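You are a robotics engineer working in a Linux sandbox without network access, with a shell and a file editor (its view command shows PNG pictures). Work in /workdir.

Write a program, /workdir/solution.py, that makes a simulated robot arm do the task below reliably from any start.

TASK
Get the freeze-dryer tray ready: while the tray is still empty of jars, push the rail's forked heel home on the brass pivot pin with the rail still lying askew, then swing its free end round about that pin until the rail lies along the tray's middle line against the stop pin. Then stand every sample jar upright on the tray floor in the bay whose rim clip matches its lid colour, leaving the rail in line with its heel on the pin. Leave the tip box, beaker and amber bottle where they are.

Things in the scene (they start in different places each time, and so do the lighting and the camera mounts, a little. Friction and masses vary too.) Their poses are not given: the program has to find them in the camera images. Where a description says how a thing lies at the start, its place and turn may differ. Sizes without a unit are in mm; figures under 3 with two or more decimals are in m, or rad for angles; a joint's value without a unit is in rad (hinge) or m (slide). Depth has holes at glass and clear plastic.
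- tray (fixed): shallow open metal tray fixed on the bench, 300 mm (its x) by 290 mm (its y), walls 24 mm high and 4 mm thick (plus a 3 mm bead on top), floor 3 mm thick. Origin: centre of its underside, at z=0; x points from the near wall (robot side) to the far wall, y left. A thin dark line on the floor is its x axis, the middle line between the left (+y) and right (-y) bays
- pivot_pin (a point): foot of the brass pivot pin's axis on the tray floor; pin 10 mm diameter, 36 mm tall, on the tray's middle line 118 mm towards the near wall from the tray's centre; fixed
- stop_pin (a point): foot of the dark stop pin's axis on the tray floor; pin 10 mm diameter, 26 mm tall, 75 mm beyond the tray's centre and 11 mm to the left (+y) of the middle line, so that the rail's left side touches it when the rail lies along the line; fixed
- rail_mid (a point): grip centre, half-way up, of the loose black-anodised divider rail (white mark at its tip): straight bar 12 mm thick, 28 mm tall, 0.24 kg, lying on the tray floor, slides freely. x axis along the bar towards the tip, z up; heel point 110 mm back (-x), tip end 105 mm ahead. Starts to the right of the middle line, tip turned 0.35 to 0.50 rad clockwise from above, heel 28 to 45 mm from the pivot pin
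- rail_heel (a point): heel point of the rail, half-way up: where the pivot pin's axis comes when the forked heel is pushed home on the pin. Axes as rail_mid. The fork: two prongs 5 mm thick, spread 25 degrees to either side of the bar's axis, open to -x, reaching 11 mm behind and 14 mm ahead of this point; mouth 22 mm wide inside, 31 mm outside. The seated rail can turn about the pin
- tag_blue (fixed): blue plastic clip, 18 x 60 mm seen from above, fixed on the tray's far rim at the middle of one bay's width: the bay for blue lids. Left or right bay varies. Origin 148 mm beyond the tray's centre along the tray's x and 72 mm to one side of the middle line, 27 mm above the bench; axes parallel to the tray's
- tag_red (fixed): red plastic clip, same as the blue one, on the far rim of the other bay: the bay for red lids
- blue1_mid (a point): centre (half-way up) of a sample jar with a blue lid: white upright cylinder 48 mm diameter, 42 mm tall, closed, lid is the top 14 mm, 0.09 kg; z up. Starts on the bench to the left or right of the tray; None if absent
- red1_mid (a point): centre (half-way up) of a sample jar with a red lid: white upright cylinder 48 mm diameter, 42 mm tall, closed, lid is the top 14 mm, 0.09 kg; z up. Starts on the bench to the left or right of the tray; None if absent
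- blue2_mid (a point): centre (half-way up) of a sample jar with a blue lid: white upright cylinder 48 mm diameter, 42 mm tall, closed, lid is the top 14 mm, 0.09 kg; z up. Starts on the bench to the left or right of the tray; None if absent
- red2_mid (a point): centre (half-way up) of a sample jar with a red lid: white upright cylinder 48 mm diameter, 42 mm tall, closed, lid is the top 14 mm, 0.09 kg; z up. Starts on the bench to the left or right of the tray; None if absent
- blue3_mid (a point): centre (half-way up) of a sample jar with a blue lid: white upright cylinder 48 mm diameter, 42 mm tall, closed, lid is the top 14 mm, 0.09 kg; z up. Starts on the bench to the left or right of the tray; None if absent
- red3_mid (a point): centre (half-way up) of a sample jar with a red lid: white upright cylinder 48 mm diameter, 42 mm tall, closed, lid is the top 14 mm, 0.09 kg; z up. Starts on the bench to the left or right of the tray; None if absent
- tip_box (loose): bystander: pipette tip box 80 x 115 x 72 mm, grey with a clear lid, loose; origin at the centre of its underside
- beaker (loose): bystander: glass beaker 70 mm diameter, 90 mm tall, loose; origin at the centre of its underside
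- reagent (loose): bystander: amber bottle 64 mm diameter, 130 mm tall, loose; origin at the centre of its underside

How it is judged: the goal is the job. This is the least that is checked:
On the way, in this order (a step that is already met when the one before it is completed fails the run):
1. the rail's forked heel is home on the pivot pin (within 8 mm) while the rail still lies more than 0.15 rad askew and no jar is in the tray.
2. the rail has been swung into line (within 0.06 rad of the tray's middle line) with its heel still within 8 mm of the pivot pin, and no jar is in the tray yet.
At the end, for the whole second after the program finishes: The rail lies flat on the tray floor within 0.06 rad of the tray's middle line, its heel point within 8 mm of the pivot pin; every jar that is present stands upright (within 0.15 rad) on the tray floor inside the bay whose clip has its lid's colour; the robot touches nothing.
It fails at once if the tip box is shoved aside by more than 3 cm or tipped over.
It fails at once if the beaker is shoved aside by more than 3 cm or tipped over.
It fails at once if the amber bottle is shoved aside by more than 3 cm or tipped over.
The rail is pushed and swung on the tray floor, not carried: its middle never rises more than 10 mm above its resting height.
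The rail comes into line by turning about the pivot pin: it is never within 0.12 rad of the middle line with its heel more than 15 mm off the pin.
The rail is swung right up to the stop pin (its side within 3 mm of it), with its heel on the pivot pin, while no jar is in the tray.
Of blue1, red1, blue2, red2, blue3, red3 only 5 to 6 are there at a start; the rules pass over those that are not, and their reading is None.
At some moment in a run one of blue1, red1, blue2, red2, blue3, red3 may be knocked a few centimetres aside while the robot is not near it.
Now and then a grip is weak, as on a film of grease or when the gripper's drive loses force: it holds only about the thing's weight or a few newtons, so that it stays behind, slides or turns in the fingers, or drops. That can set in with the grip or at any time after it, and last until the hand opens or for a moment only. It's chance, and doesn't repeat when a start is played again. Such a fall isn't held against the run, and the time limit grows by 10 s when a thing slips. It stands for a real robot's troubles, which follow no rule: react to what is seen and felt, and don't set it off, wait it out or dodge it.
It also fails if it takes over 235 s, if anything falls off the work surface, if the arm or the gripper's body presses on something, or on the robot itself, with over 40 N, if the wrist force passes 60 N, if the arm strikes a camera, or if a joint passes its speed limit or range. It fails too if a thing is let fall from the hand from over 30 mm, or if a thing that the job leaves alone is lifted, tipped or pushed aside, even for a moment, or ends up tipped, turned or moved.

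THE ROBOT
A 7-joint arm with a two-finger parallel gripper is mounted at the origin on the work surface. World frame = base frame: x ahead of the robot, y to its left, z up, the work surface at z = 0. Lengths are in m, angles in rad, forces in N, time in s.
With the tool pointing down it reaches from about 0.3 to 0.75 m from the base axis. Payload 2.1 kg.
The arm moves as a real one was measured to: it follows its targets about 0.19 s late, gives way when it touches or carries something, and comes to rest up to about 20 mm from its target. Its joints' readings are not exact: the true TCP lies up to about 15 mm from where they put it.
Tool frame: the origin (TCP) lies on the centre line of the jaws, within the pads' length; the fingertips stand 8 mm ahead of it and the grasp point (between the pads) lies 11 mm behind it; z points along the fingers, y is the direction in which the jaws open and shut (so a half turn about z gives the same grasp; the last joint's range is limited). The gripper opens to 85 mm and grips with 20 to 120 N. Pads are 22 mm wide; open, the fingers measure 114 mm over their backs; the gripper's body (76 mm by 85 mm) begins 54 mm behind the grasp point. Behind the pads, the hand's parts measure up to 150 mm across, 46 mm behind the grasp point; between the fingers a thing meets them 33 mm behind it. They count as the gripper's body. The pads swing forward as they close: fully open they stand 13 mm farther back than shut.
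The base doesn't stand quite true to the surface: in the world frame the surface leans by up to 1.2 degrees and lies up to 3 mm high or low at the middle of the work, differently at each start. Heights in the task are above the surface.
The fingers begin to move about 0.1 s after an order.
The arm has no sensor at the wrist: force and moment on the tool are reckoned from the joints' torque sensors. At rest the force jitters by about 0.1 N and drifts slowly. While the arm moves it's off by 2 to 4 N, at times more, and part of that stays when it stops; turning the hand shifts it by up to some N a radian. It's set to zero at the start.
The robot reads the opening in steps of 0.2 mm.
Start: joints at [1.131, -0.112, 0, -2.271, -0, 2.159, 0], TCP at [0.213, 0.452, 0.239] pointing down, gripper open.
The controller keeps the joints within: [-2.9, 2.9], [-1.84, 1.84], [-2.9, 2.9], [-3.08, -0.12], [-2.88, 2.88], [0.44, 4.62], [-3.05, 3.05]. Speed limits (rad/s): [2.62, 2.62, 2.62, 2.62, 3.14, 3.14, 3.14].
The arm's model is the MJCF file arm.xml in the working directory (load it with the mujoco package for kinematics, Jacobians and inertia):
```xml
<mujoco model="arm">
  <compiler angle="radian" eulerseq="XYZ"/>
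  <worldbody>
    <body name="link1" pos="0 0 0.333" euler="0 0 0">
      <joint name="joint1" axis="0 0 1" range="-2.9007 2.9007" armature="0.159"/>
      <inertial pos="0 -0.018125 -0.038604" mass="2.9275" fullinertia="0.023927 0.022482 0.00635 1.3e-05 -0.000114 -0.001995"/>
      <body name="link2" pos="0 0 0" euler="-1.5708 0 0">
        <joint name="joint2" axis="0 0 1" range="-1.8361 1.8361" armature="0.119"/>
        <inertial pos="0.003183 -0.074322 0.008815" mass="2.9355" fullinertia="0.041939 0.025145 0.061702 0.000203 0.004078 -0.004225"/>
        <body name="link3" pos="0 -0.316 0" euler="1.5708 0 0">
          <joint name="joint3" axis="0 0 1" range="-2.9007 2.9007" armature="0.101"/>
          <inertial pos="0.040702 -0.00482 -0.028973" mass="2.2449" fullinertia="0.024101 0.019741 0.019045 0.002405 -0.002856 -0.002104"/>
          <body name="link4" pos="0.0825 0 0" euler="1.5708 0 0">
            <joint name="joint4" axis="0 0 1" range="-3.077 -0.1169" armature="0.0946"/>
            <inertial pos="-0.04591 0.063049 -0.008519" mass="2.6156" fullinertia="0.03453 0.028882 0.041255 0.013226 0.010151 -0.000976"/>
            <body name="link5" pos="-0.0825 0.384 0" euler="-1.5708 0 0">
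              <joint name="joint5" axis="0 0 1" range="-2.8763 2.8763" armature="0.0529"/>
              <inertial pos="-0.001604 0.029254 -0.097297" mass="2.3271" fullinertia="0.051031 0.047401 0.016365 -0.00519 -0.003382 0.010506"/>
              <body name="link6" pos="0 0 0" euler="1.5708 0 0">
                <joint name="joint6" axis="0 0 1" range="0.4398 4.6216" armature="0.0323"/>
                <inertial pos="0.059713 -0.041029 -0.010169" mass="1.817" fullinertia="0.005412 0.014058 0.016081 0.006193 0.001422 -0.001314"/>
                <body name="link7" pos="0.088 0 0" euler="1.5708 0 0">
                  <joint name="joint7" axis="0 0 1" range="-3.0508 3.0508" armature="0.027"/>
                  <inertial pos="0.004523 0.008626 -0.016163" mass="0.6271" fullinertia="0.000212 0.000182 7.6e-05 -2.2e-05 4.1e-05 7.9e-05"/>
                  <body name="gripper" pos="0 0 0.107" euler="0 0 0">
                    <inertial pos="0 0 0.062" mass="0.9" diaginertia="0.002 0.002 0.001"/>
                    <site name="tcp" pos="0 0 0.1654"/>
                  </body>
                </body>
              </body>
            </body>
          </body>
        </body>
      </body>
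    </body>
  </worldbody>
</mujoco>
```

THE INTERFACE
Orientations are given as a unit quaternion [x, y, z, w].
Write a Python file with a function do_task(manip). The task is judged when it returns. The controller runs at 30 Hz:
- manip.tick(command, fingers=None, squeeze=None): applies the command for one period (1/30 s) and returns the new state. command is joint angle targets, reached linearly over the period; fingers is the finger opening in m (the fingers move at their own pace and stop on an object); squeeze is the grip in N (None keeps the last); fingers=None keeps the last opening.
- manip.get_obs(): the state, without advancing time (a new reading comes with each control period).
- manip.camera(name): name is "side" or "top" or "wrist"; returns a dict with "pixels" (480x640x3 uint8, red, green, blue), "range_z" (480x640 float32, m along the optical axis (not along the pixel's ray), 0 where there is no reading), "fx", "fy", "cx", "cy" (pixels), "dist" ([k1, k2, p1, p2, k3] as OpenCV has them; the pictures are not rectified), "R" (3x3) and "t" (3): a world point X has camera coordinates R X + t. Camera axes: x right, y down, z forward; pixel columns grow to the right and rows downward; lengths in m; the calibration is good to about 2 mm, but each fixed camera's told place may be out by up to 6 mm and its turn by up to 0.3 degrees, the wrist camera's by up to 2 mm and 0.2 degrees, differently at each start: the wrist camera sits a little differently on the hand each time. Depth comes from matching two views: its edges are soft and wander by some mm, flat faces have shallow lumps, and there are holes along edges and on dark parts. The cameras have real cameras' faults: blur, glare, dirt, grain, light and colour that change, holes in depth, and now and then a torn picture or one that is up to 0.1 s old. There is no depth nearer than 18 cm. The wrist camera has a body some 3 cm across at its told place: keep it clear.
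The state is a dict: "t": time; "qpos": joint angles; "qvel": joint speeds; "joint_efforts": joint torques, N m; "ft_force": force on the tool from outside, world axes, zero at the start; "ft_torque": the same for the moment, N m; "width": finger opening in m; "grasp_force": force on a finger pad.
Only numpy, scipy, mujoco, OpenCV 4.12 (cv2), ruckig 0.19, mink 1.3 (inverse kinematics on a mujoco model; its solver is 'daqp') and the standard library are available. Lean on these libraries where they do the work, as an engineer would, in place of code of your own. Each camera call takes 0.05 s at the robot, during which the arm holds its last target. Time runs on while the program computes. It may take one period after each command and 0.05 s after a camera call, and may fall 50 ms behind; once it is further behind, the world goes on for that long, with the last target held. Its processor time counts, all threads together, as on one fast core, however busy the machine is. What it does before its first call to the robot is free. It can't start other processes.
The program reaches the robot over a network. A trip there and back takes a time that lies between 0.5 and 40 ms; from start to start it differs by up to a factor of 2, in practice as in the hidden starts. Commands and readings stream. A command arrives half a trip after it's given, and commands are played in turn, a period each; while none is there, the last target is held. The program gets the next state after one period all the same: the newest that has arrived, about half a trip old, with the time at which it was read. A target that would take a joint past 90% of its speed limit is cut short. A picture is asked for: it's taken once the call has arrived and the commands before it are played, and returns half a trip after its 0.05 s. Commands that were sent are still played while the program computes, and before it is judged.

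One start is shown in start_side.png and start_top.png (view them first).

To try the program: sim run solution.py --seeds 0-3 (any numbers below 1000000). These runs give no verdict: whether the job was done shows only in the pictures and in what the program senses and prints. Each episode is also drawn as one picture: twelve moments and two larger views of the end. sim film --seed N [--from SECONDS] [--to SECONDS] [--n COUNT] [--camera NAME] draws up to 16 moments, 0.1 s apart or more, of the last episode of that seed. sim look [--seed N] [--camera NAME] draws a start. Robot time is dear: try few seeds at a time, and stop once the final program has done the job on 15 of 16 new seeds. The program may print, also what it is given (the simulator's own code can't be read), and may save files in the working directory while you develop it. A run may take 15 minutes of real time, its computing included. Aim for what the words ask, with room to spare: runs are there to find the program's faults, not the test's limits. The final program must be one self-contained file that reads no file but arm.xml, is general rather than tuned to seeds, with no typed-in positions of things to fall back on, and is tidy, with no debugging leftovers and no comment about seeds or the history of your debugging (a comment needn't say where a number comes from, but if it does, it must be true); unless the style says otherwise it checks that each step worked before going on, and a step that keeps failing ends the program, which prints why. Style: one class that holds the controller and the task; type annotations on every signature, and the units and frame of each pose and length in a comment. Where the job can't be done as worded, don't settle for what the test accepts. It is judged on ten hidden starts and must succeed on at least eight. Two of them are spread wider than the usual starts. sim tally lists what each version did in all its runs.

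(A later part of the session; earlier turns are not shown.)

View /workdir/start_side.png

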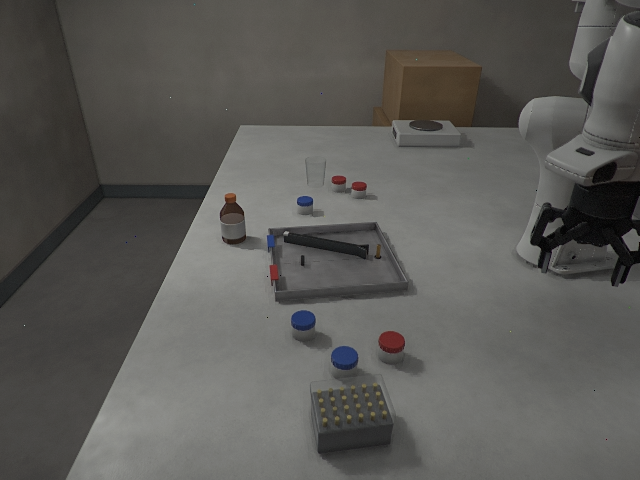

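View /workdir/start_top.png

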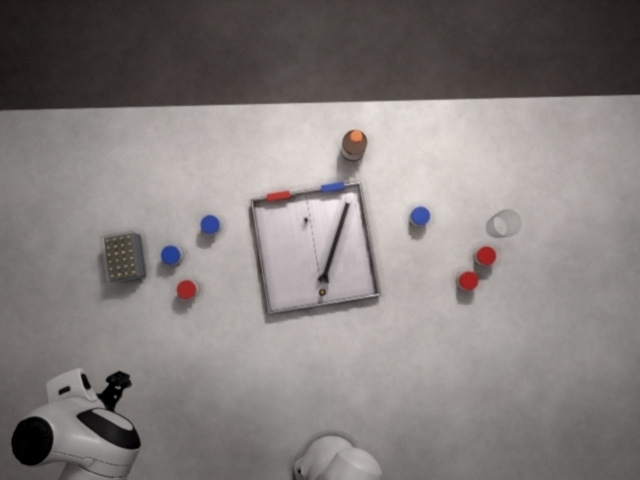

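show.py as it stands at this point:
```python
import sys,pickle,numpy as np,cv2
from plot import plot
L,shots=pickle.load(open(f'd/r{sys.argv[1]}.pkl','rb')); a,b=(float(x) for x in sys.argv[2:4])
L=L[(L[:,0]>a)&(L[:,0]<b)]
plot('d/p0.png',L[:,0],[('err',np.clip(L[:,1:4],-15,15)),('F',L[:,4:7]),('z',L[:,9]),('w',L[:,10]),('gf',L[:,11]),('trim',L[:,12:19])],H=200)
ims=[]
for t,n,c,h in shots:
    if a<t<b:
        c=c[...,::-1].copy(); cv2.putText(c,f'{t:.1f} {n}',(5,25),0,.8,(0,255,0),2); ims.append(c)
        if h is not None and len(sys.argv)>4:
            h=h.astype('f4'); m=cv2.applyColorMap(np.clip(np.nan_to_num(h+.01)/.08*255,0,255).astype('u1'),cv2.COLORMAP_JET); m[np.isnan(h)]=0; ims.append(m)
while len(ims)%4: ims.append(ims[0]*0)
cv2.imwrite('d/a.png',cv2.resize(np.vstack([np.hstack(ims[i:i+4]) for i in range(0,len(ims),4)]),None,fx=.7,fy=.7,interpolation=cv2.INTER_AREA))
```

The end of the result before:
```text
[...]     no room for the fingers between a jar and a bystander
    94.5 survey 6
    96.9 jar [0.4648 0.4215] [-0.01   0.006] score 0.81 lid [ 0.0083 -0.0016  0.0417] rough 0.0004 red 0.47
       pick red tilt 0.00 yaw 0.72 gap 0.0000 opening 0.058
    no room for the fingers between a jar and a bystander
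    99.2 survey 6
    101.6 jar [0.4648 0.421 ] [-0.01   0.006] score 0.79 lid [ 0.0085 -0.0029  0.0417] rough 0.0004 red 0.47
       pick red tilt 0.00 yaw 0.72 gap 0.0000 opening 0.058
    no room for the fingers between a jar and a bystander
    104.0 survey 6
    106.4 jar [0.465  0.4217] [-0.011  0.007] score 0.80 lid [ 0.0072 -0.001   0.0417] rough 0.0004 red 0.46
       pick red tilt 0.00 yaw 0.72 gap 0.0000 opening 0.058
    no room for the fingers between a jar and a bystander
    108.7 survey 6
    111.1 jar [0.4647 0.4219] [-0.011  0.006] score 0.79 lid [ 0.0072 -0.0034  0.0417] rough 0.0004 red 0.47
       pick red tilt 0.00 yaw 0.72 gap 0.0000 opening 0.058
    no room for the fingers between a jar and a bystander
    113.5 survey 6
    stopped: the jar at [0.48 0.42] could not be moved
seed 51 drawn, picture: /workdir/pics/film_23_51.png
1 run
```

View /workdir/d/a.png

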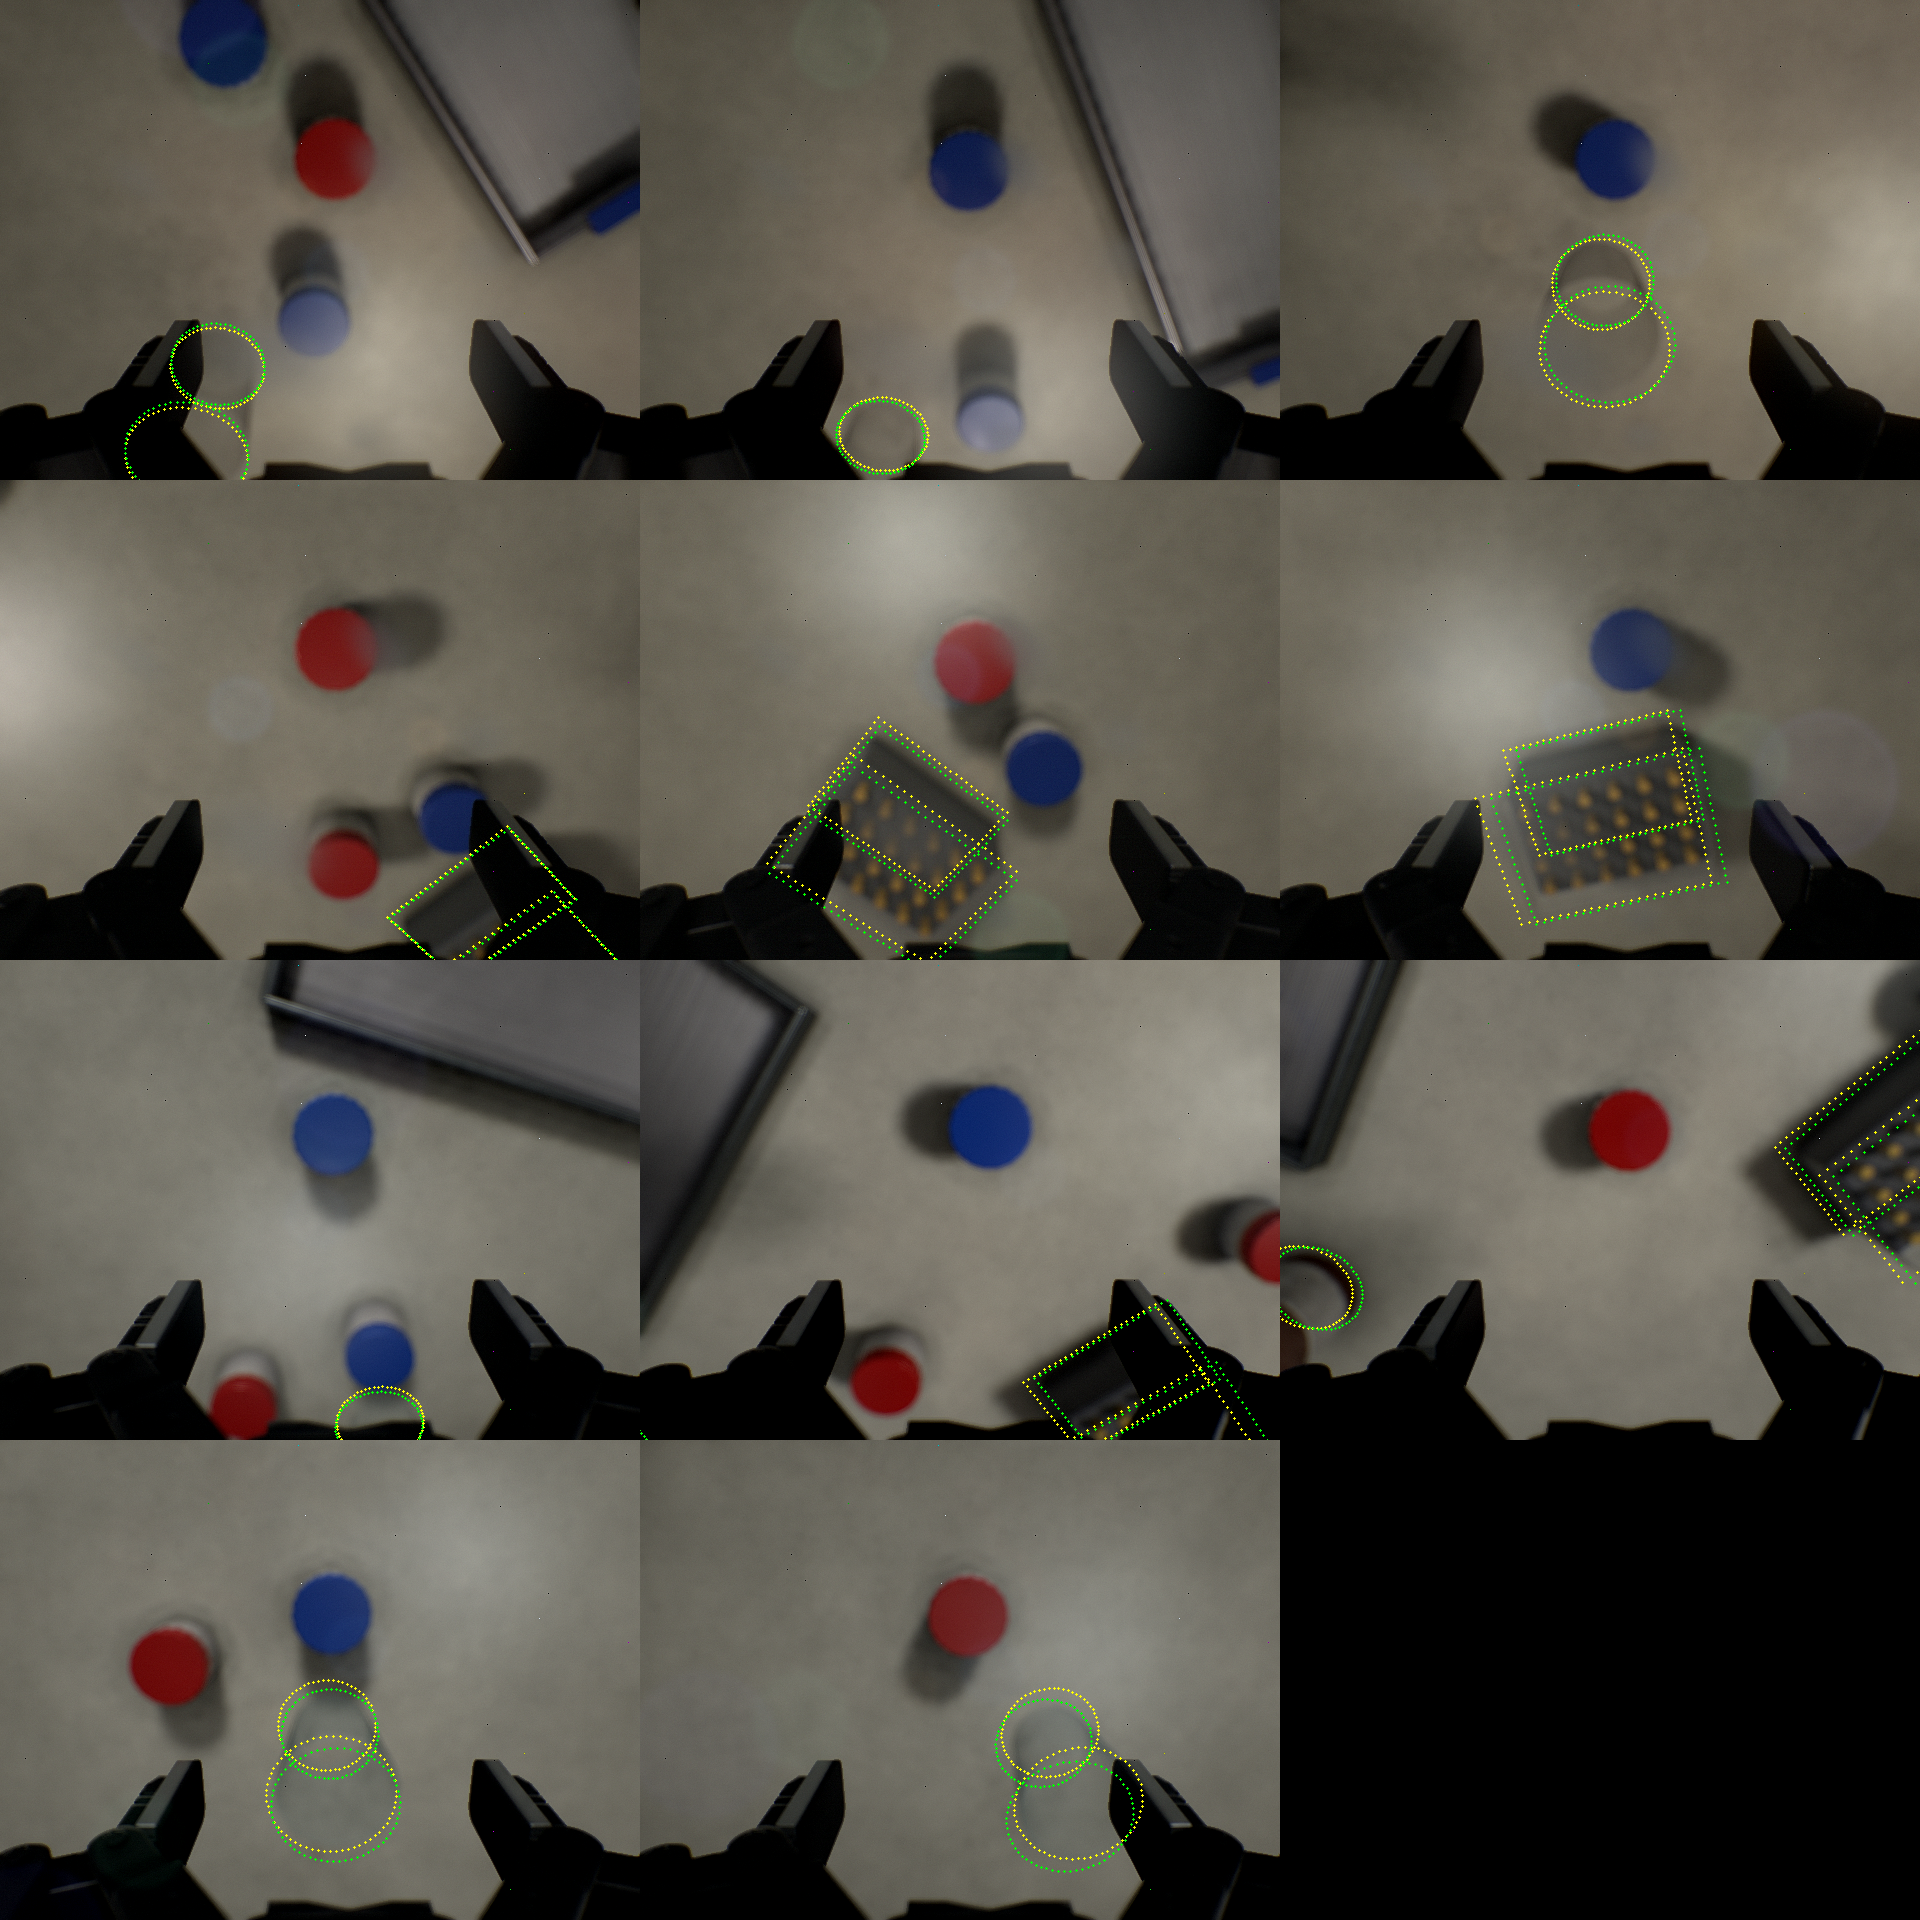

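```bash
cd /workdir; python show.py 51 89 100 d; cp d/a.png d/b.png; python show.py 28 4 28
```

View /workdir/d/b.png

View /workdir/d/p0.png

View /workdir/pics/film_23_51.png

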